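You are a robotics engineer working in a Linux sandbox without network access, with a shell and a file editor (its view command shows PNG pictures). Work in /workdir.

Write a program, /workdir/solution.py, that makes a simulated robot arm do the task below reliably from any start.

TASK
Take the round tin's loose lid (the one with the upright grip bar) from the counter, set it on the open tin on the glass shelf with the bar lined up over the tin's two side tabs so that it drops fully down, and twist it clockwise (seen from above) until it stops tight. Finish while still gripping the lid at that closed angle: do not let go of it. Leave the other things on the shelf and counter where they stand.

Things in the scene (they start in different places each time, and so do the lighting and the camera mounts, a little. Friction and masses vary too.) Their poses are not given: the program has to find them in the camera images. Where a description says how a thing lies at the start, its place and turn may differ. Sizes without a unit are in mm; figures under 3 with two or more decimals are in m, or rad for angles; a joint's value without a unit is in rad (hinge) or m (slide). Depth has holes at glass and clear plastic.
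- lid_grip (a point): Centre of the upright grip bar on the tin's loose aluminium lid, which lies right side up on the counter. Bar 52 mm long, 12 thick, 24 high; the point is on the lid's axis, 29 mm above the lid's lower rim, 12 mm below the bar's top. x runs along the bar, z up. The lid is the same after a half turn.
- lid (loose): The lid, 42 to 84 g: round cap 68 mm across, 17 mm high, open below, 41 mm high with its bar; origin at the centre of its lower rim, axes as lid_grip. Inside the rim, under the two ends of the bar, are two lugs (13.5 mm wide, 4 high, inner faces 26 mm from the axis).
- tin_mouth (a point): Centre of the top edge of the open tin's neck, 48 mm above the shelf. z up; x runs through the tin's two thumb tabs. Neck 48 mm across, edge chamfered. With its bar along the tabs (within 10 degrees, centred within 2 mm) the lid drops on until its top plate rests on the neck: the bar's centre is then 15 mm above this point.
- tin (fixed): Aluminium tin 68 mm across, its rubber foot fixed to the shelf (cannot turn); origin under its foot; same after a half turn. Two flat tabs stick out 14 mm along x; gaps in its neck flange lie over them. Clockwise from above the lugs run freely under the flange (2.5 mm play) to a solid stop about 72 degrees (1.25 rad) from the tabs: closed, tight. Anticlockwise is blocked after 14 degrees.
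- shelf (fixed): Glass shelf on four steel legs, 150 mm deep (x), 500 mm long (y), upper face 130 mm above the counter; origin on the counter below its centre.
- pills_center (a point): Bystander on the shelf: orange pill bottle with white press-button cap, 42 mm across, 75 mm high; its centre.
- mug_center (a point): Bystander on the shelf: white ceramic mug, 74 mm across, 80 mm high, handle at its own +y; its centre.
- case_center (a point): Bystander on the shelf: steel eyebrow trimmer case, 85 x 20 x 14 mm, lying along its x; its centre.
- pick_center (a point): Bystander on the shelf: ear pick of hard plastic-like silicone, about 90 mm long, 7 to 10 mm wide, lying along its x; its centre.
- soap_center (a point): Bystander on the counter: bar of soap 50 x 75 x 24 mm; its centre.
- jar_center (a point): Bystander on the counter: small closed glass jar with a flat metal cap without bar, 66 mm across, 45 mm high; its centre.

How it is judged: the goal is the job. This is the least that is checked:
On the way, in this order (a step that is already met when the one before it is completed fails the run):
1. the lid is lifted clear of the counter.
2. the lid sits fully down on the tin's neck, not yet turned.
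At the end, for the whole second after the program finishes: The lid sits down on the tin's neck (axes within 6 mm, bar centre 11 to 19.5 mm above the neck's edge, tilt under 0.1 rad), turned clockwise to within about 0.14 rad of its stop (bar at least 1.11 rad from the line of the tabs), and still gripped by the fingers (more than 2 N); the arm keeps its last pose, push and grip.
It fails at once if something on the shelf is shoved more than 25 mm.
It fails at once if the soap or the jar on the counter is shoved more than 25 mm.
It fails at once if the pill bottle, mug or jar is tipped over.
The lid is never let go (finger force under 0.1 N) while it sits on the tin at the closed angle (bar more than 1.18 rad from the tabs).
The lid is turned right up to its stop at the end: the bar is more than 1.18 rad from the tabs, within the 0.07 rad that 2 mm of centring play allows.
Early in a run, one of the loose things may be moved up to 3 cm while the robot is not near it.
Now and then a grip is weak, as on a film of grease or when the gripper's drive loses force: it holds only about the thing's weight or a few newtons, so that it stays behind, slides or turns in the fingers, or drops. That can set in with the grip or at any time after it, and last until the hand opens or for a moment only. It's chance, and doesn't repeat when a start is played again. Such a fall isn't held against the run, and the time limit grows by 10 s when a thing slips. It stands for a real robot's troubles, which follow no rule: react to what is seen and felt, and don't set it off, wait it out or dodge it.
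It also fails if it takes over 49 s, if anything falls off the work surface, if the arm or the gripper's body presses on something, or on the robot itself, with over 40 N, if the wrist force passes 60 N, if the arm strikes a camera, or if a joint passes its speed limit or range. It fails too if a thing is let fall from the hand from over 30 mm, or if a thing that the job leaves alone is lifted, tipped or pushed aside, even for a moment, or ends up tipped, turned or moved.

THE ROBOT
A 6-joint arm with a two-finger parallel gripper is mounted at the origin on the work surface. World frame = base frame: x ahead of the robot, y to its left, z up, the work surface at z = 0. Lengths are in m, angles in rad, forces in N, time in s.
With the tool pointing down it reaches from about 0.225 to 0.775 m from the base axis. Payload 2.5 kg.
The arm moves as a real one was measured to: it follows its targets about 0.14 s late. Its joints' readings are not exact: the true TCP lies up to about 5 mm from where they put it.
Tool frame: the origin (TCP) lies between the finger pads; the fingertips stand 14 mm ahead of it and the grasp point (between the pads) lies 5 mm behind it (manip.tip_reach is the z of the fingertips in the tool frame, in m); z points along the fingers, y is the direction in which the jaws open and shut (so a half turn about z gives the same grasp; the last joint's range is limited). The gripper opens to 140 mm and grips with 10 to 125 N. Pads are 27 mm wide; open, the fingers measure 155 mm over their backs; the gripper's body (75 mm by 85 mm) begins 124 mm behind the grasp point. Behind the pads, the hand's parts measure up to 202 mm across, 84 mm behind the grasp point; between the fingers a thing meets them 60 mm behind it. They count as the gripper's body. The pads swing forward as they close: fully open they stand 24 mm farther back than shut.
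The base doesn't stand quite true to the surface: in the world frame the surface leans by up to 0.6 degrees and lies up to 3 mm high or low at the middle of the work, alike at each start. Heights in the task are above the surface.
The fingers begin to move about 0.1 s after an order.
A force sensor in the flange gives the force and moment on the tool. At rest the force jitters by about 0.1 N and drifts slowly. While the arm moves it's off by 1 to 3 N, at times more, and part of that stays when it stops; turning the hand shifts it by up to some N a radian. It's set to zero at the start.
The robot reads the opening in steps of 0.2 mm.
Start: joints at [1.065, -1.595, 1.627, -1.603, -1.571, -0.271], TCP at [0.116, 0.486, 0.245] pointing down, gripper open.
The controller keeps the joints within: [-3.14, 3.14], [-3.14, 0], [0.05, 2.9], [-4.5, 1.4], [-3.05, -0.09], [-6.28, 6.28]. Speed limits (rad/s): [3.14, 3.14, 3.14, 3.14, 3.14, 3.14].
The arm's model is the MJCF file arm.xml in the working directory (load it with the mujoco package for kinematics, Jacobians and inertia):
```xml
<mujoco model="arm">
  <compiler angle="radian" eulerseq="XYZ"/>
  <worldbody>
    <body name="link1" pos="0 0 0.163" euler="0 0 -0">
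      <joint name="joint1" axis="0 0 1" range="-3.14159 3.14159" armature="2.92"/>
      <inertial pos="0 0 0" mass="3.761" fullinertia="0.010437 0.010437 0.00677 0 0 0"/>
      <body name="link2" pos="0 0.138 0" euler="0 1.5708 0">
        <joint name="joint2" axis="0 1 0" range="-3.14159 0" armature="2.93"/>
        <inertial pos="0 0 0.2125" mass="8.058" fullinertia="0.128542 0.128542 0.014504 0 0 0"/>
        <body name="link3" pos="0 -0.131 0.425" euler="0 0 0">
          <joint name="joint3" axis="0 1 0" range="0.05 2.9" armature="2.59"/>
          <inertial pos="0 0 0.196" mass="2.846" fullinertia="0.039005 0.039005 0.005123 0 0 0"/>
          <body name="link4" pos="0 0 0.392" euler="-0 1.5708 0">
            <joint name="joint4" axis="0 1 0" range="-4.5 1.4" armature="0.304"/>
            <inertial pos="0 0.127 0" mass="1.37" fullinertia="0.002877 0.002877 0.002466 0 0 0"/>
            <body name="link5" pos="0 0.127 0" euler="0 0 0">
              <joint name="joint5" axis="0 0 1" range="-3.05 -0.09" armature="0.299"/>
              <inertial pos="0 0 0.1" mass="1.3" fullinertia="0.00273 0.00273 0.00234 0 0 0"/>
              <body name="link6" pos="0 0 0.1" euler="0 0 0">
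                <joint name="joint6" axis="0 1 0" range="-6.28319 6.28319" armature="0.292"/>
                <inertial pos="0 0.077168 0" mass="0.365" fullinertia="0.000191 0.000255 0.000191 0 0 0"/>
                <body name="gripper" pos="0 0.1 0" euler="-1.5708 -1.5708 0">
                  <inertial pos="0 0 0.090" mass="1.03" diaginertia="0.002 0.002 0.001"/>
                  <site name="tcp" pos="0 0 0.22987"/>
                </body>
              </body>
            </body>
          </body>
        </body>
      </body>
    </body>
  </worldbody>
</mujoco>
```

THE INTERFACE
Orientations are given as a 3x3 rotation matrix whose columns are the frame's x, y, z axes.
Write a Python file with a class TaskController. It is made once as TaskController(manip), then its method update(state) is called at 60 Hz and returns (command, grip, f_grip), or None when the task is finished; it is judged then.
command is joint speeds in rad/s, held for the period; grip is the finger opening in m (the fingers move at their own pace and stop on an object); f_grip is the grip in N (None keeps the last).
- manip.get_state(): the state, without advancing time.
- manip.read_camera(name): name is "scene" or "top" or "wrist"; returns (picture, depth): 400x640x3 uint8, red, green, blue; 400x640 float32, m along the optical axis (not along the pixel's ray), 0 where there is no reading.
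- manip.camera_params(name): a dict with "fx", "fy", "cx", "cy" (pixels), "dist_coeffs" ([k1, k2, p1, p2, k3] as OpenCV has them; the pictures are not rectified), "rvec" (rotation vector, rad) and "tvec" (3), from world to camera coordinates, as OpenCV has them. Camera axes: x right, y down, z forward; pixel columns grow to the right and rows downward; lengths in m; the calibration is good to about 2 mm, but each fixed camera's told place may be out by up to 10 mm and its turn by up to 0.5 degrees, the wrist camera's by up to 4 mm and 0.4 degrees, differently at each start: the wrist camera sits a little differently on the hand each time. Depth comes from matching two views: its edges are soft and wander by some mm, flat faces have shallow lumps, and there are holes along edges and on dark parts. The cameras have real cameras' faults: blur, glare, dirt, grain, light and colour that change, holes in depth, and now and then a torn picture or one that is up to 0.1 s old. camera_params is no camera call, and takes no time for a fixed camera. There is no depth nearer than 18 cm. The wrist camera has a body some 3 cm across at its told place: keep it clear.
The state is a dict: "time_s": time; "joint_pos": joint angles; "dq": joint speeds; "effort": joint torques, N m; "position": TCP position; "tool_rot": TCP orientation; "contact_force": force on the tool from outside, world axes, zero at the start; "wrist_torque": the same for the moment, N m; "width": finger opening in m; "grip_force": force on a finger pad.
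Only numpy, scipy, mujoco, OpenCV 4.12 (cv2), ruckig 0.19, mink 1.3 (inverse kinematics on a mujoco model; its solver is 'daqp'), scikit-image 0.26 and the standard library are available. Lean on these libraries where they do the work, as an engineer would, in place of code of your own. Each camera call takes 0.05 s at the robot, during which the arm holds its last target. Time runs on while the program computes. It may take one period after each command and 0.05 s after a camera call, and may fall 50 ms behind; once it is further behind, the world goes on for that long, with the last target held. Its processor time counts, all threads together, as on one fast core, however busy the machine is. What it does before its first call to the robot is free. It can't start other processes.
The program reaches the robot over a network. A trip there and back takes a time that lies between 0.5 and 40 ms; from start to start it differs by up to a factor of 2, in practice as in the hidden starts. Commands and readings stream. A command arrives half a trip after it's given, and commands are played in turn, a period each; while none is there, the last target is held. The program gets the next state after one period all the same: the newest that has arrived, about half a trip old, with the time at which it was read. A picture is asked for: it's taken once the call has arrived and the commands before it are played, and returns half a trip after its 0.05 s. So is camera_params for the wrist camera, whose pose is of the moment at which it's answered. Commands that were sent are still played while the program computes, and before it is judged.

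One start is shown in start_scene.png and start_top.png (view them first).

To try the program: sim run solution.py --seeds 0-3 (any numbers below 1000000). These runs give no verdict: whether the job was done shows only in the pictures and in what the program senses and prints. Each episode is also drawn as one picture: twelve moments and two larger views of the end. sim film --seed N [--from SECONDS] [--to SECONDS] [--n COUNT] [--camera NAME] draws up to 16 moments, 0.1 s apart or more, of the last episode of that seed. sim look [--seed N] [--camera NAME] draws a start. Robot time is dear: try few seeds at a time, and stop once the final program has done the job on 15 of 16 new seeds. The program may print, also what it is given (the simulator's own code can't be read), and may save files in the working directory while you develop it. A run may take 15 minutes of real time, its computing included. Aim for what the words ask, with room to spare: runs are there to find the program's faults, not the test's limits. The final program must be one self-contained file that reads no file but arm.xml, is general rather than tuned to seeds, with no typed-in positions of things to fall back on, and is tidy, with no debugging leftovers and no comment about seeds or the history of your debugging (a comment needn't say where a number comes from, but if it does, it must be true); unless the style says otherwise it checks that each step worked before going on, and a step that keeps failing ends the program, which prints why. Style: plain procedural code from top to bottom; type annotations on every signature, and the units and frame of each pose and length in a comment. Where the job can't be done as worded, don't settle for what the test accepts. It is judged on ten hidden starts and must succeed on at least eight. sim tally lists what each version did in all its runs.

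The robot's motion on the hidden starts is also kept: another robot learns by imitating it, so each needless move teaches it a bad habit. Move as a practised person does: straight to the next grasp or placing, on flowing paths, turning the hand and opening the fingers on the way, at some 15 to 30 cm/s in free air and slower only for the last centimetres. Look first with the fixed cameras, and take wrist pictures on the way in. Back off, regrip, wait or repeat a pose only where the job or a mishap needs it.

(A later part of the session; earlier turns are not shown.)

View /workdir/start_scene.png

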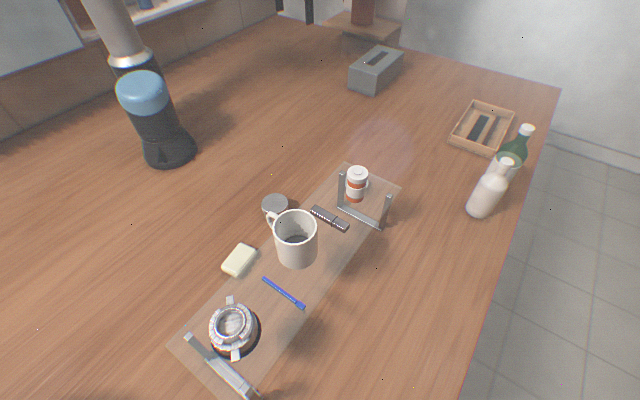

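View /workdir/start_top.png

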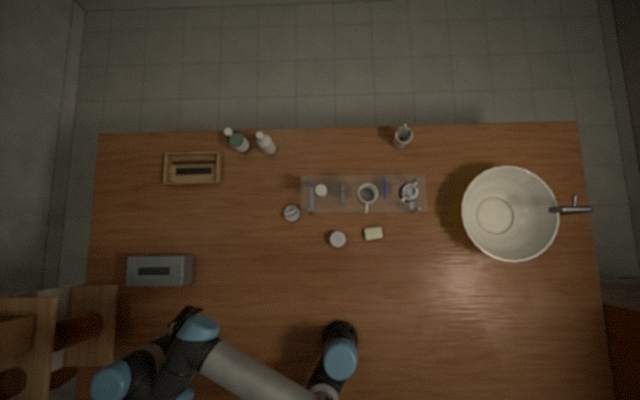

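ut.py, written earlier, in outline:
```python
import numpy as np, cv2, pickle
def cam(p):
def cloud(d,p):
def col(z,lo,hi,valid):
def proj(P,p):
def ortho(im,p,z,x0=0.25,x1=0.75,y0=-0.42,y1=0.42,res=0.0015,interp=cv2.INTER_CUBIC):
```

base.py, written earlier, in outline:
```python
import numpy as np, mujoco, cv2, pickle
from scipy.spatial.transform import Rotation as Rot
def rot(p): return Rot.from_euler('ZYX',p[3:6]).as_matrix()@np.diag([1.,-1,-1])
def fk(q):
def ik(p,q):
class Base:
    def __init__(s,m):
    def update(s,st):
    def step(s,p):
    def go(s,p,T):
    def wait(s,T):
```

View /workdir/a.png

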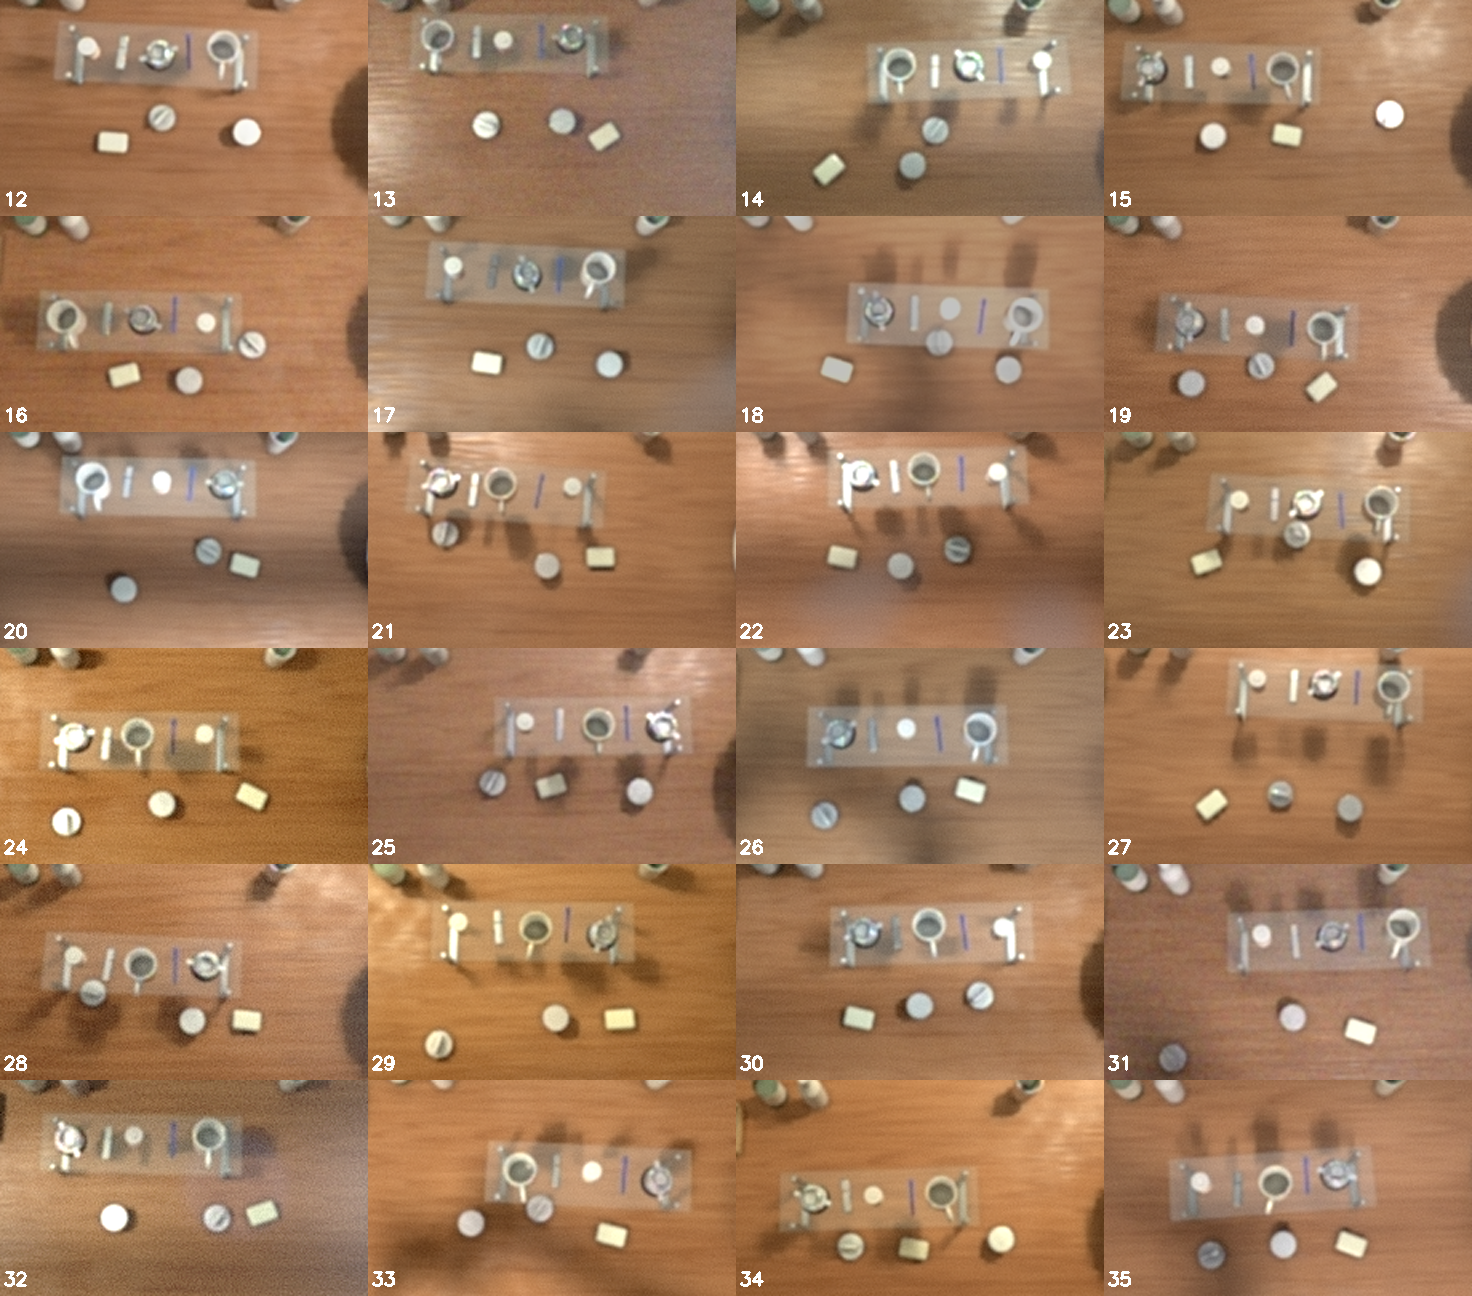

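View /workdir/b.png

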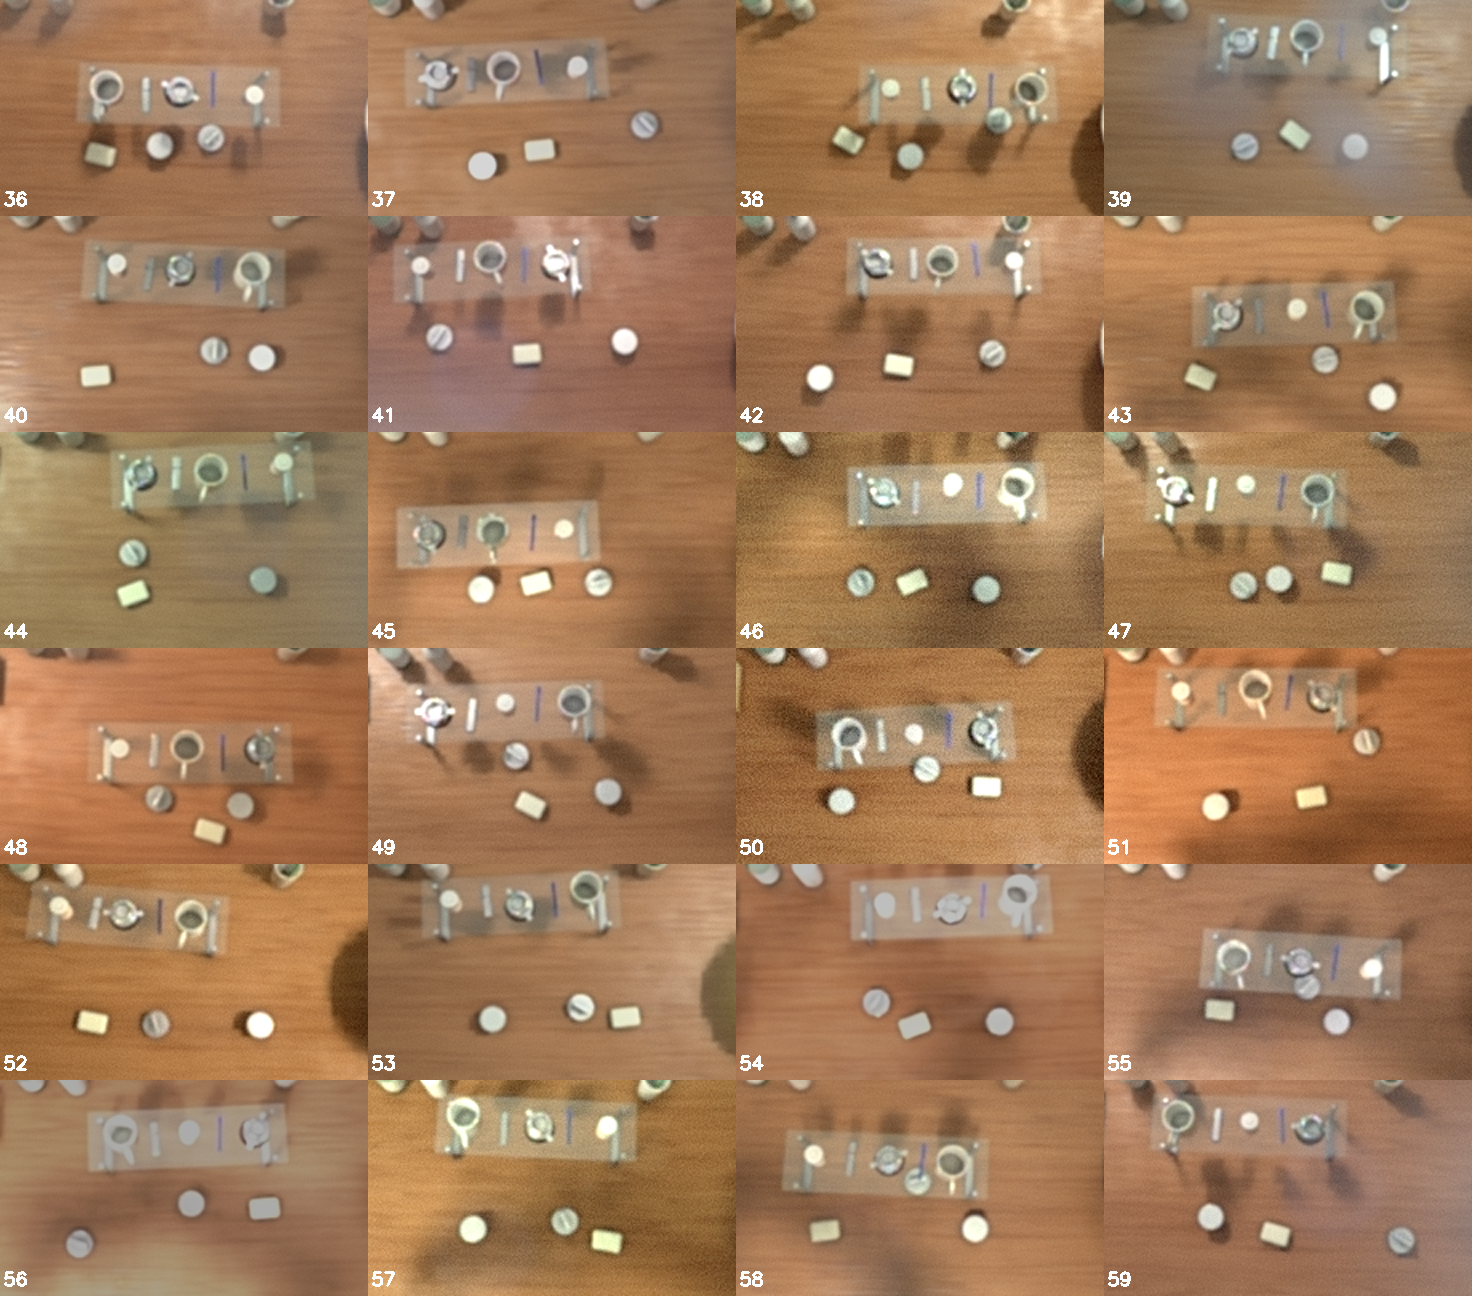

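```bash
cd /workdir; python -c "
from ut import *
L={0:(.47,.16),1:(.47,-.23),2:(.53,-.18),3:(.52,-.01),4:(.53,-.025),5:(.375,-.25),6:(.55,-.3),7:(.53,-.175),8:(.345,-.25),9:(.5,.085),10:(.45,-.04),11:(.47,-.02)}
rows=[]
for n in range(12):
    d=pickle.load(open(f'data/cap{n}.pkl','rb')); r=[]
    for c in ('scene','top'):
        dep=d[c][0][1]; p=d[c+'_p']; P=cloud(dep,p); m=(dep>0)&(abs(P[...,2])<.03)&(P[...,0]>.25)&(P[...,0]<.78)&(abs(P[...,1])<.4)
        Q=P[m]; A=np.c_[Q[:,0]-.5,Q[:,1],np.ones(len(Q))]; k=np.ones(len(Q),bool)
        for i in range(4): co=np.linalg.lstsq(A[k],Q[k,2],rcond=None)[0]; e=Q[:,2]-A@co; k=abs(e)<2.5*e[k].std()
        print(n,c,np.degrees(co[:2]).round(2),(co[2]*1e3).round(1),(e[k].std()*1e3).round(2),end=' | ')
        H=P[...,2]-(P[...,0]-.5)*co[0]-P[...,1]*co[1]-co[2]
        u,v=proj(np.array([[*L[n],.02]]),p)[0].astype(int); w=28 if c=='scene' else 16
        r.append(cv2.resize(col(H,-.005,.05,dep>0)[v-w:v+w,u-w:u+w],(224,224),interpolation=0))
    print(); rows.append(np.hstack(r))
cv2.imwrite('a.png',np.vstack([np.hstack(rows[i:i+3]) for i in range(0,12,3)]))
log,pics=pickle.load(open('data/e1.pkl','rb'))
R=np.array([l[0]['tool_rot'] for l in log]);F=np.array([l[0]['contact_force'] for l in log]);T=np.array([l[0]['wrist_torque'] for l in log])
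A=(R-R[0]).reshape(-1,3); b=np.linalg.lstsq(A,F.ravel(),rcond=None)[0]; print(b,(F-(R-R[0])@b).std(0),(F-(R-R[0])@b)[::60].round(2))
import mink,time,mujoco
from base import *
cfg=mink.Configuration(M); t=mink.FrameTask('tcp','site',1,1); cfg.update(log[0][2]); t.set_target(mink.SE3.from_rotation_and_translation(mink.SO3.from_matrix(rot(log[9][1])),log[9][1][:3]))
t0=time.time()
for i in range(1000): cfg.integrate_inplace(mink.solve_ik(cfg,[t],1,'daqp',1e-6),1)
print(time.time()-t0)
t0=time.time()
for i in range(1000): ik(log[9][1],log[0][2])
print(time.time()-t0)
"
```

View /workdir/a.png

```text
0 scene [-0.57 -0.06] 11.7 1.2 | 0 top [-0.6  -0.43] 7.0 2.67 | 
1 scene [-0.25 -0.2 ] -0.9 1.2 | 1 top [-0.47 -0.01] -6.3 2.62 | 
2 scene [-0.47 -0.02] 2.7 1.19 | 2 top [-0.32 -0.26] 6.3 2.58 | 
3 scene [-0.28 -0.55] -1.6 1.19 | 3 top [-0.52 -0.8 ] 8.3 2.64 | 
4 scene [-0.68 -0.47] 8.4 1.19 | 4 top [-0.55 -0.28] -7.7 2.69 | 
5 scene [-0.52 -0.64] 2.6 1.2 | 5 top [-0.36 -0.36] -1.9 2.69 | 
6 scene [-0.19 -0.31] 6.0 1.21 | 6 top [-0.26 -0.7 ] 4.0 2.61 | 
7 scene [-0.64 -0.26] 2.1 1.16 | 7 top [-0.03 -0.45] -4.1 2.67 | 
8 scene [-0.04 -0.77] -2.4 1.18 | 8 top [-0.46 -0.46] 3.7 2.69 | 
9 scene [-0.28 -0.03] 3.6 1.22 | 9 top [-0.28 -0.45] 4.8 2.63 | 
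10 scene [-0.2  -0.14] 4.3 1.17 | 10 top [-0.64 -0.03] -2.0 2.66 | 
11 scene [-0.6  -0.52] -0.6 1.2 | 11 top [-0.64 -0.39] 2.0 2.71 | 
[-2.87380163  3.21251079 -2.95879412] [0.44913935 0.48219093 0.49267916] [[ 0.    0.    0.  ]
 [-0.56  0.35  0.85]
 [ 0.54 -0.13 -0.18]
 [-0.37  0.49 -0.08]
 [ 0.38  0.99  0.12]
 [-0.26  0.09  0.36]
 [-0.28  0.27  0.82]
 [-0.15 -0.29  0.13]
 [-0.47  0.39  0.55]
 [ 0.   -0.01  0.12]
 [ 0.65  0.22  0.51]
 [ 0.29  0.26  1.24]
 [-0.15 -0.17  0.31]]
0.2162003517150879
0.2839624881744385
```

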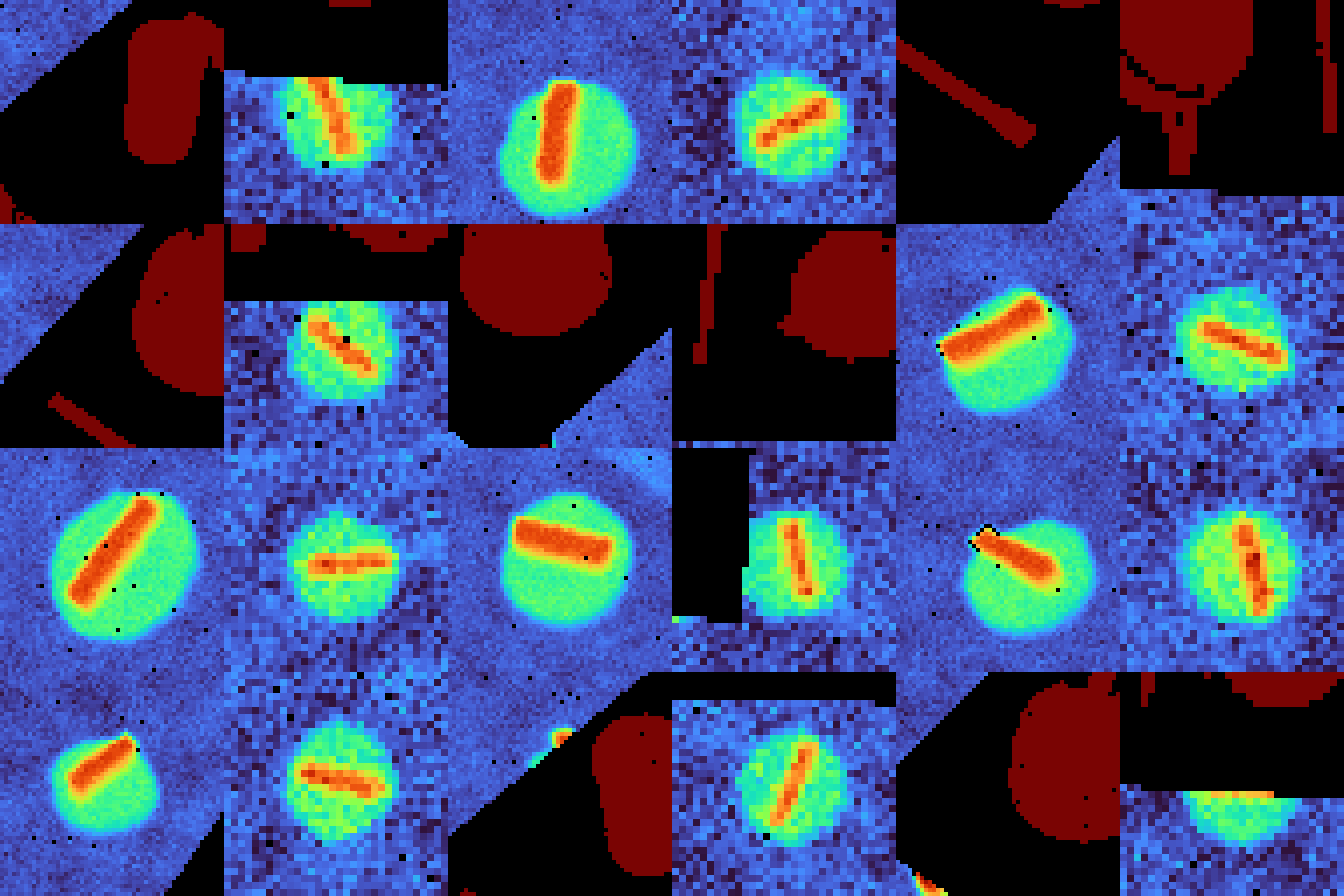

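```bash
cd /workdir; cat > solution.py <<'E'
"""Take the lid from the counter, seat it on the tin on the glass shelf and twist it tight.

The fixed cameras give the layout. The wrist camera measures the lid just before the grasp,
and then the tin and the held lid in one picture, so that its own errors cancel. The hand
leans as far as it must to reach a lid that lies by or under the shelf. Seating and twisting
are guided by the wrist force.

Units are m, rad, N and s. A "pose" is [x, y, z, yaw, pitch, roll] (Z-Y-X Euler angles), a
"frame" a 4x4 matrix; both are in the world frame unless a comment says otherwise. The lid's
frame is at the centre of its lower rim and the tin's at the centre of its mouth.
"""
from collections.abc import Callable, Generator, Iterable, Iterator
from dataclasses import dataclass, field
from itertools import product
from typing import Any

import cv2
import mujoco
import numpy as np
from scipy.optimize import least_squares
from scipy.spatial import cKDTree
from scipy.spatial.distance import cdist
from scipy.spatial.transform import Rotation

cv2.setNumThreads(1)

Array = np.ndarray
Command = tuple[Array, float, float]  # joint speeds rad/s, finger opening m, grip N
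Steps = Generator[Command, None, Any]
Leg = tuple[Array, float]  # TCP pose to go to, speed on the way there m/s

# The things, m, each in its own frame.
LID_RADIUS, LID_HEIGHT = 0.034, 0.017
BAR_HALF = np.array([0.026, 0.006, 0.012])
BAR_CENTRE = 0.029  # above the lid's rim
SEAT_DEPTH = 0.014  # of the seated lid's rim below the tin's mouth
SHELF_HALF = np.array([0.075, 0.25])
SHELF_TOP, SHELF_UNDERSIDE = 0.130, 0.122  # above the counter
MOUTH_HEIGHT = SHELF_TOP + 0.048  # above the counter
STOP_ANGLE = 1.25  # rad clockwise from the tabs

# Motion.
DT = 1 / 60  # s
FAST, NEAR, SLOW = 0.27, 0.14, 0.06  # m/s: free air, close to things, last centimetres
TURN_RADIUS = 0.19  # m: a turn of 1 rad takes as long as a move of this length
SMOOTHING = np.hanning(29)[1:-1] / np.hanning(29).sum()  # rounds starts, corners and stops
MAX_JOINT_SPEED = 2.6  # rad/s
END_MARGIN, TRAVEL_MARGIN = 0.007, 0.025  # m of clearance at a path's ends and in between
GRIP = 60.0  # N
BUMP = 14.0  # N on the hand that stops a move in free air
PRESS = 4.0  # N that keep the lid down on the tin
TIGHT = 0.5  # N m about the tin's axis
TRIES = 4

MODEL = mujoco.MjModel.from_xml_path("arm.xml")
DATA = mujoco.MjData(MODEL)


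class Failure(Exception):
    """A step that cannot be made to work; ends the program."""


@dataclass
class Robot:
    manip: Any
    state: dict[str, Any]
    joints: Array  # commanded joint angles, rad
    pose: Array  # commanded TCP pose
    mount: Array  # wrist camera's frame in the tool frame
    opening: float  # commanded finger opening, m
    rays: dict[str, Array] = field(default_factory=dict)  # per camera: pixel rays at depth 1
    free_air: list[Array] = field(default_factory=list)  # rows [tool_rot, 1, force] out of contact


@dataclass
class View:
    picture: Array
    points: Array  # 400 x 640 x 3, m, world; NaN where there is no depth
    camera: Array  # the camera's frame
    matrix: Array  # 3x3 intrinsics, pixels


@dataclass
class Scene:
    shelf: Array  # frame on the counter below the shelf's centre
    tin: Array  # pose
    lid: Array  # pose
    obstacles: cKDTree | None = None  # points on everything but the lid and the counter, m, world


@dataclass
class Grasp:
    pose: Array  # TCP pose on the lid
    width: float  # of the bar between the pads, m
    paths: list[Array]  # TCP poses per period: to the look-out (if any), then to the grasp


# ---------------------------------------------------------------- geometry

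def to_frame(pose: Array) -> Array:
    frame = np.eye(4)
    frame[:3, :3] = Rotation.from_euler("ZYX", pose[3:]).as_matrix()
    frame[:3, 3] = pose[:3]
    return frame


def to_pose(frame: Array, near: Array) -> Array:
    """The frame as a pose whose angles are within half a turn of those of the pose `near`."""
    angles = Rotation.from_matrix(frame[:3, :3]).as_euler("ZYX")
    return np.r_[frame[:3, 3], near[3:] + (angles - near[3:] + np.pi) % (2 * np.pi) - np.pi]


def inside(frame: Array, points: Array) -> Array:
    """World points (m) in the given frame."""
    return (points - frame[:3, 3]) @ frame[:3, :3]


def outside(frame: Array, points: Array) -> Array:
    """Points (m) of the given frame in the world."""
    return points @ frame[:3, :3].T + frame[:3, 3]


def shifted(pose: Array, offset: Array | list[float]) -> Array:
    """The pose moved by a world offset, m."""
    return pose + np.r_[offset, 0, 0, 0]


def grid(*axes: Iterable[float]) -> Array:
    """Every combination of the axes' values, one to a row."""
    return np.stack(np.meshgrid(*axes, indexing="ij"), -1).reshape(-1, len(axes))


def tool_frame(state: dict[str, Any]) -> Array:
    frame = np.eye(4)
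    frame[:3, :3], frame[:3, 3] = state["tool_rot"], state["position"]
    return frame


def solve_ik(pose: Array, seed: Array) -> Array | None:
    """Joint angles (rad) near `seed` for a TCP pose, or None if it is out of reach."""
    goal, jacobian, error = to_frame(pose), np.zeros((6, 6)), np.zeros(6)
    quat = np.zeros(4)
    DATA.qpos[:] = seed
    for _ in range(25):
        mujoco.mj_kinematics(MODEL, DATA)
        error[:3] = pose[:3] - DATA.site_xpos[0]
        mujoco.mju_mat2Quat(quat, (goal[:3, :3] @ DATA.site_xmat[0].reshape(3, 3).T).ravel())
        mujoco.mju_quat2Vel(error[3:], quat, 1.0)
        if np.abs(error).max() < 1e-5:
            return DATA.qpos.copy()
        mujoco.mj_comPos(MODEL, DATA)
        mujoco.mj_jacSite(MODEL, DATA, jacobian[:3], jacobian[3:], 0)
        change = np.linalg.lstsq(jacobian, error, rcond=1e-4)[0]
        DATA.qpos[:] += change * min(1.0, 0.5 / np.abs(change).max())
    return None


# ---------------------------------------------------------------- clearance

def balls(start: tuple[float, ...], end: tuple[float, ...], radius: float, count: int) -> Array:
    """A row of balls [x, y, z, radius], m."""
    return np.c_[np.linspace(start, end, count), np.full(count, radius)]


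ARM_BALLS = {  # m, each in its link's frame
    "link1": balls((0, 0, -0.13), (0, 0, 0.01), 0.068, 4),
    "link2": np.r_[balls((0, -0.06, 0), (0, 0.01, 0), 0.06, 3),
                   balls((0, 0, 0.05), (0, 0, 0.425), 0.053, 9)],
    "link3": balls((0, 0, 0), (0, 0, 0.36), 0.044, 9),
    "link4": balls((0, -0.03, 0), (0, 0.127, 0), 0.042, 6),
    "link5": balls((0, 0, -0.015), (0, 0, 0.1), 0.042, 4),
    "link6": balls((0, -0.02, 0), (0, 0.1, 0), 0.042, 4),
}
LID_BALLS = np.array([[0.025 * np.cos(a), 0.025 * np.sin(a), 0.01, 0.01]  # m, lid's frame
                      for a in np.arange(12) * np.pi / 6])


def hand_balls(robot: Robot, opening: float, hold: Array | None = None) -> Array:
    """Balls (m, tool frame) round the hand, and round the lid if it has the frame `hold` in it."""
    parts = [balls((0, 0, -0.165), (0, 0, -0.23), 0.045, 3), np.r_[robot.mount[:3, 3], 0.024][None],
             np.c_[grid([-0.02, 0.02], [-0.022, 0.022], [-0.147]), np.full(4, 0.021)]]
    for side in (-1, 1):
        pad = side * opening / 2
        parts += [balls((0, pad, -0.002), (0, pad, -0.047), 0.014, 4),
                  balls((0, pad, -0.068), (0, side * 0.015, -0.13), 0.017, 4),
                  balls((0, pad + side * 0.019, -0.07), (0, side * 0.052, -0.15), 0.017, 6)]
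    if hold is not None:
        parts.append(np.c_[outside(hold, LID_BALLS[:, :3]), LID_BALLS[:, 3]])
    return np.concatenate(parts)


def world_balls(joints: Array, hand: Array) -> list[Array]:
    """Balls (m, world) of the six links and of the hand."""
    DATA.qpos[:] = joints
    mujoco.mj_kinematics(MODEL, DATA)
    parts = [(DATA.body(name), local) for name, local in ARM_BALLS.items()]
    return [np.c_[local[:, :3] @ part.xmat.reshape(3, 3).T + part.xpos, local[:, 3]]
            for part, local in parts + [(DATA.site("tcp"), hand)]]


def gaps(first: Array, second: Array) -> Array:
    """Distances (m) between two sets of balls."""
    return cdist(first[:, :3], second[:, :3]) - first[:, 3:] - second[:, 3]


def clearance(scene: Scene, joints: Array | None, hand: Array) -> float:
    """Room (m) between robot and obstacles; negative if the robot cannot stand like this."""
    if joints is None or np.abs(joints - MODEL.jnt_range.mean(1) > np.ptp(MODEL.jnt_range, axis=1)).any():
        return -1.0
    if ((joints < MODEL.jnt_range[:, 0] + 0.04) | (joints > MODEL.jnt_range[:, 1] - 0.04)).any():
        return -1.0
    parts = world_balls(joints, hand)
    moving = np.concatenate(parts[2:])
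    own = min(gaps(np.concatenate(parts[:2]), np.concatenate(parts[3:])).min(),
              gaps(parts[2], parts[6]).min())
    floor = moving[:, 2] - moving[:, 3] + np.where(moving[:, 3] > 0.01, -0.012, 0.008)
    if own < 0.008 or floor.min() < 0:
        return -1.0
    distance = scene.obstacles.query(moving[:, :3], distance_upper_bound=0.075)[0]
    return min(float((distance - moving[:, 3]).min()), 0.03)


def make_path(start: Array, legs: list[Leg]) -> Array:
    """TCP poses, one per period, that flow from the pose `start` along the legs."""
    poses, times = [start], [0.0]
    for pose, speed in legs:
        change = pose - poses[-1]
        length = max(np.linalg.norm(change[:3]), TURN_RADIUS * np.linalg.norm(change[3:]), 1e-6)
        poses.append(pose)
        times.append(times[-1] + length / speed)
    pad = len(SMOOTHING) - 1
    ticks = np.arange(1 - pad, np.ceil(times[-1] / DT) + pad + 1) * DT
    return np.stack([np.convolve(np.interp(ticks, times, column), SMOOTHING, "valid")
                     for column in np.transpose(poses)], 1)


def end_of_clear_path(scene: Scene, path: Array, joints: Array, hand: Array) -> Array | None:
    """The joint angles (rad) at the path's end, or None if it is blocked or too fast for a joint."""
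    stride = 5
    first_room = clearance(scene, joints, hand)
    for pose in np.r_[path[stride::stride], path[-1:]]:
        previous, joints = joints, solve_ik(pose, joints)
        from_start, from_end = np.linalg.norm(path[[0, -1], :3] - pose[:3], axis=1)
        margin = min(TRAVEL_MARGIN, END_MARGIN + 0.08 * from_end,
                     min(END_MARGIN, first_room - 0.002) + 0.08 * from_start)
        if joints is None or clearance(scene, joints, hand) < margin:
            return None
        if np.abs(joints - previous).max() > MAX_JOINT_SPEED * stride * DT:
            return None
    return joints


def first_clear(scene: Scene, start: Array, joints: Array, hand: Array,
                routes: Iterable[list[Leg]]) -> tuple[Array, Array] | None:
    """The path and final joint angles of the first free route from the TCP pose `start`."""
    for legs in routes:
        path = make_path(start, legs)
        end = end_of_clear_path(scene, path, joints, hand)
        if end is not None:
            return path, end
    return None


# ---------------------------------------------------------------- seeing

def camera_frame(params: dict[str, Any]) -> Array:
    frame = np.eye(4)
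    frame[:3, :3], frame[:3, 3] = Rotation.from_rotvec(params["rvec"]).as_matrix(), params["tvec"]
    return np.linalg.inv(frame)


def camera_matrix(params: dict[str, Any]) -> Array:
    return np.array([[params["fx"], 0, params["cx"]], [0, params["fy"], params["cy"]], [0, 0, 1]])


def pixel_rays(params: dict[str, Any]) -> Array:
    """Each pixel's ray at depth 1, camera frame."""
    pixels = grid(range(400), range(640))[:, None, ::-1].astype(np.float32)
    rays = cv2.undistortPoints(pixels, camera_matrix(params), np.asarray(params["dist_coeffs"]))
    return np.dstack([rays.reshape(400, 640, 2), np.ones((400, 640), np.float32)])


def take_view(robot: Robot, name: str) -> View:
    """One picture. A fixed camera's heights are reckoned from the counter as that camera sees it."""
    picture, depth = robot.manip.read_camera(name)
    if name == "wrist":
        robot.state = robot.manip.get_state()
        camera, matrix = tool_frame(robot.state) @ robot.mount, np.eye(3)
    else:
        params = robot.manip.camera_params(name)
        camera, matrix = camera_frame(params), camera_matrix(params)
    points = cv2.transform(robot.rays[name] * np.where(depth > 0, depth, np.nan)[..., None], camera[:3])
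    if name != "wrist":
        sample = points[::6, ::6].reshape(-1, 3)
        sample = sample[np.hypot(sample[:, 0], sample[:, 1]) < 0.8]
        basis, plane = np.c_[sample[:, :2], np.ones(len(sample))], np.zeros(3)
        for band in (0.03, 0.01, 0.005):
            flat = np.abs(sample[:, 2] - basis @ plane) < band
            plane = np.linalg.lstsq(basis[flat], sample[flat, 2])[0]
        points[..., 2] -= points[..., 0] * plane[0] + points[..., 1] * plane[1] + plane[2]
        camera[2, 3] -= plane @ np.r_[camera[:2, 3], 1]
    return View(picture, points, camera, matrix)


def in_reach(points: Array, low: float, high: float) -> Array:
    """The points (m, world) ahead of the robot and between two heights, as a list."""
    points = points.reshape(-1, 3)
    points = points[(points[:, 2] > low) & (points[:, 2] < high)]
    return points[(np.abs(points[:, 0] - 0.55) < 0.4) & (np.abs(points[:, 1]) < 0.55)]


CELL = 0.0025  # m, of the maps below
MAP_CORNER, MAP_SHAPE = np.array([0.15, -0.55]), (320, 440)  # m, world x and y; cells


def to_map(points: Array) -> Array:
    """The number of points (m, world) in each cell."""
    cells = np.floor((points[:, :2] - MAP_CORNER) / CELL).astype(int)
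    cells = cells[((cells >= 0) & (cells < MAP_SHAPE)).all(1)]
    counts = np.bincount(np.ravel_multi_index(cells.T, MAP_SHAPE), minlength=np.prod(MAP_SHAPE))
    return counts.reshape(MAP_SHAPE).astype(np.float32)


def find_shelf(view: View, near: Array | None) -> Array:
    """The shelf's pose: the rectangle at its height through which nothing lower is seen."""
    eye, points = view.camera[:3, 3], view.points.reshape(-1, 3)
    points = points[points[:, 2] < 0.1]
    level = (SHELF_TOP + SHELF_UNDERSIDE) / 2
    seen = to_map(eye + (points - eye) * (eye[2] - level) / (eye[2] - points[:, 2:]))
    offsets = grid(np.arange(-60, 61), np.arange(-115, 116)) * CELL
    best, pose = -np.inf, np.zeros(6)
    for yaw in np.radians(np.arange(-15, 16)) if near is None else near[3] + np.radians([-1, 0, 1]):
        out = (np.abs(offsets @ to_frame(np.r_[0, 0, 0, yaw, 0, 0])[:2, :2]) - SHELF_HALF).max(1)
        kernel = np.where(out < 0, -2.0, out < 0.012).reshape(121, 231)
        score = cv2.filter2D(seen, -1, kernel, borderType=cv2.BORDER_CONSTANT)
        if near is not None:
            score[cv2.dilate(to_map(near[None]), np.ones((25, 25))) == 0] = -np.inf
        if score.max() > best:
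            cell = np.array(np.unravel_index(score.argmax(), MAP_SHAPE))
            best, pose = score.max(), np.r_[MAP_CORNER + (cell + 0.5) * CELL, 0, yaw, 0, 0]
    if best <= 0:
        raise Failure("the shelf is not in view")
    return pose


def solid(*excess: Array) -> Array:
    """Signed distance to a block, from how far the points lie outside each pair of its faces."""
    stack = np.array(excess)
    return np.sqrt((np.maximum(stack, 0) ** 2).sum(0)) + np.minimum(stack.max(0), 0)


def lid_distance(points: Array) -> Array:
    """Signed distance (m) of points in the lid's frame to the lid."""
    x, y, z = points.T
    cap = solid(np.hypot(x, y) - LID_RADIUS, z - LID_HEIGHT)
    bar = solid(np.abs(x) - BAR_HALF[0], np.abs(y) - BAR_HALF[1], z - BAR_CENTRE - BAR_HALF[2])
    return np.minimum(cap, bar)


def lying_lid_distance(points: Array) -> Array:
    """The same for the lid together with the surface it lies on."""
    return np.minimum(lid_distance(points), points[:, 2])


def tin_distance(points: Array) -> Array:
    """Signed distance (m) of points in the tin's frame to its body, floor, neck, flange and tabs."""
    x, y, z = np.abs(points[:, 0]), np.abs(points[:, 1]), points[:, 2]
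    r = np.hypot(x, y)
    return np.min([solid(r - 0.0335, z + 0.0155), solid(r - 0.022, z + 0.0135),
                   solid(np.abs(r - 0.0217) - 0.002, z),
                   solid(np.abs(r - 0.026) - 0.0035, np.abs(z + 0.0045) - 0.002, 0.469 * x - 0.883 * y),
                   solid(x - 0.048, y - 0.0065, np.abs(z + 0.018) - 0.0015)], 0)


def fit(points: Array, distance: Callable[[Array], Array], guess: Array, noise: float,
        free: int) -> Array:
    """The pose near `guess` that puts the points on a shape. Only its first `free` values change."""
    points = points[::len(points) // 1200 + 1]
    scale = np.array([0.001, 0.001, 0.001, 0.03, 0.03, 0.03])[:free]

    def residuals(change: Array) -> Array:
        pose = guess + np.r_[change * scale, np.zeros(6 - free)]
        return np.r_[distance(inside(to_frame(pose), points)) / noise, 0.05 * change]

    result = least_squares(residuals, np.ones(free), loss="cauchy", x_scale=4, ftol=1e-4, max_nfev=25)
    return guess + np.r_[result.x * scale, np.zeros(6 - free)]


def best_yaw(points: Array, distance: Callable[[Array], Array], guess: Array, noise: float) -> Array:
    """The pose `guess` with the yaw at which the points best fit the shape."""
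    points = points[::len(points) // 1200 + 1]
    poses = [np.r_[guess[:3], yaw, 0, 0] for yaw in np.arange(18) * np.pi / 18]
    return min(poses, key=lambda pose: np.log1p(
        (distance(inside(to_frame(pose), points)) / noise) ** 2).sum())


def blob_centres(points: Array, smallest: float, largest: float) -> list[Array]:
    """The middles (m, world x and y) of the clumps of points whose length is in a range, m."""
    mask = cv2.dilate((to_map(points) > 0).astype(np.uint8), np.ones((3, 3)))
    centres = []
    for contour in cv2.findContours(mask, cv2.RETR_EXTERNAL, cv2.CHAIN_APPROX_SIMPLE)[0]:
        (column, row), radius = cv2.minEnclosingCircle(contour)
        if smallest < 2 * radius * CELL < largest:
            centres.append(MAP_CORNER + (np.array([row, column]) + 0.5) * CELL)
    return centres


def around(points: Array, centre: Array, radius: float) -> Array:
    """The points within a horizontal distance (m) of a centre; all in the same frame."""
    return points[np.hypot(points[:, 0] - centre[0], points[:, 1] - centre[1]) < radius]


def find_tin(view: View, near: Array, radius: float, noise: float) -> Array | None:
    """The tin's pose within `radius` (m) of the world point `near`; `noise` (m) is the depth's."""
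    points = around(in_reach(view.points, SHELF_TOP + 0.012, SHELF_TOP + 0.1), near, radius + 0.05)
    best, found = 0.7, None
    for centre in blob_centres(points[points[:, 2] > MOUTH_HEIGHT - 0.012], 0.04, 0.12):
        own = around(points, centre, 0.052)
        top = np.percentile(own[:, 2], 93)
        if abs(top - MOUTH_HEIGHT) > 0.015:
            continue
        pose = np.r_[own[own[:, 2] > top - 0.007, :2].mean(0), top, 0, 0, 0]
        for _ in range(2):
            pose = fit(own, tin_distance, best_yaw(own, tin_distance, pose, 2 * noise), noise, 4)
        share = np.mean(np.abs(tin_distance(inside(to_frame(pose), own))) < 2 * noise)
        if share > best:
            best, found = share, pose
    return found


def find_lid(view: View, support: float, noise: float, free: int = 4) -> Array | None:
    """The pose of the upright lid on a surface `support` m high; `noise` (m) is the depth's."""
    points = in_reach(view.points, support - 0.012, support + 0.065)
    best, found = 0.7, None
    for centre in blob_centres(points[points[:, 2] > support + 0.03], 0.02, 0.075):
        own = around(points, centre, 0.052)
        if np.percentile(own[:, 2], 98) > support + 0.055:
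            continue
        guess = best_yaw(own, lying_lid_distance, np.r_[centre, support, 0, 0, 0], 2 * noise)
        pose = fit(own, lying_lid_distance, guess, 2 * noise, 4)
        pose = fit(own, lying_lid_distance, pose, noise, free)
        local = around(inside(to_frame(pose), own), np.zeros(2), LID_RADIUS + 0.005)
        fitting = local[np.abs(lying_lid_distance(local)) < 2 * noise, 2]
        on_bar, on_cap = (fitting > 0.03).sum(), (np.abs(fitting - LID_HEIGHT) < 0.005).sum()
        share = len(fitting) / max(len(local), 1)
        if share > best and min(on_bar, on_cap) > max(0.06 * len(local), 8):
            best, found = share, pose
    return found


def guess_lid_under_glass(views: list[View], shelf: Array) -> Array:
    """A rough lid pose where depth is blind: the greyest disc on the counter under the shelf."""
    xs, ys = np.arange(-0.11, 0.09, 0.004), np.arange(-0.2, 0.2, 0.004)  # m, shelf's frame
    spots = outside(shelf, grid(xs, ys, [LID_HEIGHT]))
    score = np.zeros(len(spots), np.float32)
    for view in views:
        pixels = inside(view.camera, spots) @ view.matrix.T
        column, row = np.clip(np.rint(pixels[:, :2] / pixels[:, 2:]), 0, (639, 399)).astype(int).T
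        colour = cv2.blur(view.picture, (3, 3))[row, column].astype(float)
        warmth = (colour[:, 0] - colour[:, 2]) / (colour.sum(1) + 1)
        hidden = cv2.dilate((view.points[..., 2] > 0.1).astype(np.uint8), np.ones((3, 3)))[row, column]
        glass = np.isnan(view.points[row, column, 2]) & (hidden == 0)
        if glass.any():
            grey = np.clip(1 - warmth / np.median(warmth[glass]), 0, 1)
            score += np.where(glass, grey - 0.2, 0)
    disc = cv2.getStructuringElement(cv2.MORPH_ELLIPSE, (17, 17)).astype(np.float32)
    score = cv2.filter2D(score.reshape(len(xs), len(ys)), -1, disc, borderType=cv2.BORDER_CONSTANT)
    return np.r_[spots[score.argmax(), :2], 0, to_pose(shelf, np.zeros(6))[3:]]


def map_obstacles(robot: Robot, scene: Scene, views: list[View]) -> None:
    """Fills in the scene's obstacles: the shelf, the fixed cameras and all that these see."""
    clouds = []
    for view in views:
        height = np.nan_to_num(view.points[..., 2], nan=-1.0)
        steep = cv2.dilate(height, np.ones((3, 3))) - height > 0.025  # soft edges make stray points
        clouds.append(in_reach(view.points[(height > 0.014) & ~steep], 0.0, 0.35))
    cells = np.rint(np.concatenate(clouds) / 0.006).astype(int)
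    points = cells[np.unique(cells @ [1000000, 1000, 1], return_index=True)[1]] * 0.006
    own = np.concatenate(world_balls(robot.state["joint_pos"], hand_balls(robot, robot.state["width"])))
    points = points[(cdist(points, own[:, :3]) - own[:, 3]).min(1) > 0.03]
    on_lid = np.linalg.norm(points - scene.lid[:3], axis=1) < 0.058
    on_tin = np.linalg.norm(points[:, :2] - scene.tin[:2], axis=1) < 0.06
    points[on_tin, 2] = np.minimum(points[on_tin, 2], MOUTH_HEIGHT - 0.015)  # the pads work here
    points = points[~on_lid]
    on_shelf = (np.abs(inside(scene.shelf, points)[:, :2]) < SHELF_HALF + 0.04).all(1)
    base = np.where(on_shelf & (points[:, 2] > 0.1), SHELF_TOP, 0.0)
    sides = [np.c_[points[::3, :2], base[::3] + share * (points[::3, 2] - base[::3])]
             for share in (0.25, 0.5, 0.75)]
    glass = grid(np.linspace(-0.075, 0.075, 21), np.linspace(-0.25, 0.25, 71), [SHELF_UNDERSIDE, SHELF_TOP])
    legs = grid([-0.066, -0.054, 0.054, 0.066], [-0.231, -0.219, 0.219, 0.231], np.arange(0, 0.125, 0.008))
    cameras = [view.camera[:3, 3] + grid(*[(-0.05, 0, 0.05)] * 3) for view in views]
    scene.obstacles = cKDTree(np.concatenate([points, *sides, *cameras,
                                              outside(scene.shelf, np.r_[glass, legs])]))


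def survey(robot: Robot) -> Scene:
    """The layout, from the two fixed cameras."""
    top, side = take_view(robot, "top"), take_view(robot, "scene")
    from_top = find_shelf(top, None)
    from_side = find_shelf(side, from_top)
    shelf = (from_top + from_side) / 2
    for view, seen in ((top, from_top), (side, from_side)):  # halves the cameras' placing errors
        view.points += shelf[:3] - seen[:3]
        view.camera[:3, 3] += shelf[:3] - seen[:3]
    tin = find_tin(side, shelf, 0.25, 0.0015)
    if tin is None:
        tin = find_tin(top, shelf, 0.25, 0.003)
    if tin is None:
        raise Failure("the tin is not in view")
    lid = find_lid(top, 0.0, 0.003)
    if lid is None:
        lid = find_lid(side, 0.0, 0.0015)
    if lid is None:
        lid = guess_lid_under_glass([top, side], to_frame(shelf))
    scene = Scene(to_frame(shelf), tin, lid)
    map_obstacles(robot, scene, [top, side])
    return scene
E
sed -i '/np.abs(joints - MODEL.jnt_range.mean/{N;s/.*/    if joints is None:\n        return -1.0/}' solution.py
cat > off.py <<'E'
from ut import *
import solution as S, time
class Fake:
    def __init__(s,d): s.d=d
    def get_state(s): return s.d['state']
    def read_camera(s,n): return s.d[n][0]
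    def camera_params(s,n): return s.d[n+'_p']
def robot(n):
    m=Fake(pickle.load(open(f'data/cap{n}.pkl','rb'))); st=m.get_state(); T=S.tool_frame(st)
    r=S.Robot(m,st,st['joint_pos'].copy(),S.to_pose(T,np.array([0,0,0,0,0,np.pi])),np.linalg.inv(T)@S.camera_frame(m.camera_params('wrist')),.14)
    r.rays={c:S.pixel_rays(m.camera_params(c)) for c in ('top','scene','wrist')}
    return r
E
cat > t1.py <<'E'
from off import *
np.set_printoptions(precision=4,suppress=True,linewidth=200)
ims=[]
f=lambda p: None if p is None else p[:4]
for n in range(12):
    r=robot(n); t=time.process_time(); sc=S.survey(r); t=time.process_time()-t
    top,side=S.take_view(r,'top'),S.take_view(r,'scene'); a=S.find_shelf(top,None); b=S.find_shelf(side,a)
    print(n,round(t,2),'shelf',f(a),f(b-a),'\n   tin',f(S.find_tin(top,a,.25,.003)),f(S.find_tin(side,a,.25,.0015)),'\n   lid',f(S.find_lid(top,0,.003)),f(S.find_lid(side,0,.0015)),f(S.guess_lid_under_glass([top,side],sc.shelf)),len(sc.obstacles.data))
    P=sc.obstacles.data; P=P[np.argsort(P[:,2])]; ims.append(scat(-P[:,1],P[:,0],P[:,2],(-.55,.55),(0,1.1),cr=(0,.3),grid=.05))
cv2.imwrite('a.png',np.vstack([np.hstack(ims[i:i+3]) for i in (0,3)]))
E
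python t1.py
```

View /workdir/a.png

```text
0 0.56 shelf [ 0.5563  0.0563  0.     -0.0698] [-0.0025 -0.0025  0.      0.0175] 
   tin [0.5695 0.2135 0.178  0.7001] [0.567  0.2111 0.1778 0.6349] 
   lid [0.4735 0.1648 0.0002 0.4971] None [ 0.4783  0.1438  0.     -0.0611] 10796
1 0.5 shelf [0.6462 0.0587 0.     0.0524] [ 0.01 -0.01  0.    0.  ] 
   tin [ 0.6582 -0.1139  0.1777  2.9124] [ 0.667  -0.1257  0.1774  2.9169] 
   lid [ 0.4695 -0.2318 -0.0004  2.0452] [ 0.4807 -0.241  -0.0001  2.1505] [ 0.5519 -0.1517  0.      0.0524] 10492
2 0.61 shelf [ 0.5513 -0.1288  0.     -0.0524] [-0.01    0.0025  0.      0.    ] 
   tin [ 0.539  -0.2893  0.1784  1.6537] [ 0.5274 -0.2876  0.1772  1.6923] 
   lid None None [ 0.5295 -0.1787  0.     -0.0524] 10486
3 0.46 shelf [ 0.6112 -0.0363  0.      0.    ] [-0.0025  0.0075  0.      0.0175] 
   tin [ 0.602  -0.0383  0.1783  2.0746] [ 0.5998 -0.0299  0.1772  2.0908] 
   lid [ 0.5177 -0.0083 -0.0002  0.9252] None [ 0.5238 -0.0133  0.      0.0087] 10581
4 0.6 shelf [ 0.5487  0.1038  0.     -0.0524] [-0.0025 -0.0025  0.      0.    ] 
   tin [ 0.5467 -0.0599  0.1776  2.0647] [ 0.5478 -0.0617  0.1777  2.0861] 
   lid None None [ 0.5306 -0.0288  0.     -0.0524] 10845
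5 0.78 shelf [ 0.6588  0.0312  0.     -0.0349] [0.     0.     0.     0.0175] 
   tin [0.6643 0.2033 0.1782 1.6724] [0.6633 0.2045 0.1775 1.6328] 
   lid [ 0.3751 -0.2494  0.      1.2012] [ 0.378  -0.2553 -0.0003  1.2496] [ 0.7021 -0.0699  0.     -0.0262] 10731
6 0.67 shelf [ 0.6938  0.0563  0.     -0.0175] [0.0025 0.     0.     0.0175] 
   tin [0.7079 0.0594 0.1788 2.618 ] [0.7078 0.0611 0.1775 2.6067] 
   lid [ 0.5509 -0.3018  0.0001  1.6911] [ 0.5521 -0.2981  0.0001  1.7484] [ 0.5873 -0.1428  0.     -0.0087] 11049
7 0.46 shelf [ 0.5687  0.1138  0.     -0.0175] [-0.0025  0.005   0.     -0.0175] 
   tin [0.5633 0.1237 0.1771 0.9604] [0.5619 0.1284 0.1777 0.9845] 
   lid [ 0.534  -0.18   -0.0007  0.2413] [ 0.5274 -0.1705 -0.      0.2843] [ 0.4553  0.0352  0.     -0.0262] 10251
8 0.52 shelf [ 0.7037 -0.0038  0.      0.0349] [0.0075 0.005  0.     0.    ] 
   tin [ 0.7132 -0.0033  0.18    2.7677] [ 0.7205 -0.0004  0.1773  2.7821] 
   lid [ 0.346  -0.2512  0.0018  0.2719] [ 0.3534 -0.2474  0.0001  0.208 ] [0.7107 0.195  0.     0.0349] 10966
9 0.57 shelf [0.6913 0.0062 0.     0.0349] [-0.015  -0.0025  0.      0.    ] 
   tin [ 0.6858 -0.1579  0.1777  1.3343] [ 0.6715 -0.1615  0.1776  1.3514] 
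   lid [0.5048 0.0882 0.0007 1.3249] [0.4899 0.0851 0.0001 1.3759] [0.7359 0.0589 0.     0.0349] 10155
10 0.71 shelf [ 0.5663 -0.0913  0.     -0.0524] [0.005 0.005 0.    0.   ] 
   tin [0.5761 0.0794 0.1786 1.0038] [0.5802 0.0828 0.1779 1.0142] 
   lid [ 0.4522 -0.0394  0.0002  2.7535] None [ 0.4763 -0.0559  0.     -0.0524] 11138
11 0.92 shelf [ 0.5463  0.1212  0.     -0.0524] [ 0.0025 -0.0075  0.      0.    ] 
   tin [ 0.5483 -0.0412  0.1767  1.9124] [ 0.552  -0.0481  0.177   1.9268] 
   lid None None [ 0.4894 -0.0357  0.     -0.0524] 10150
```

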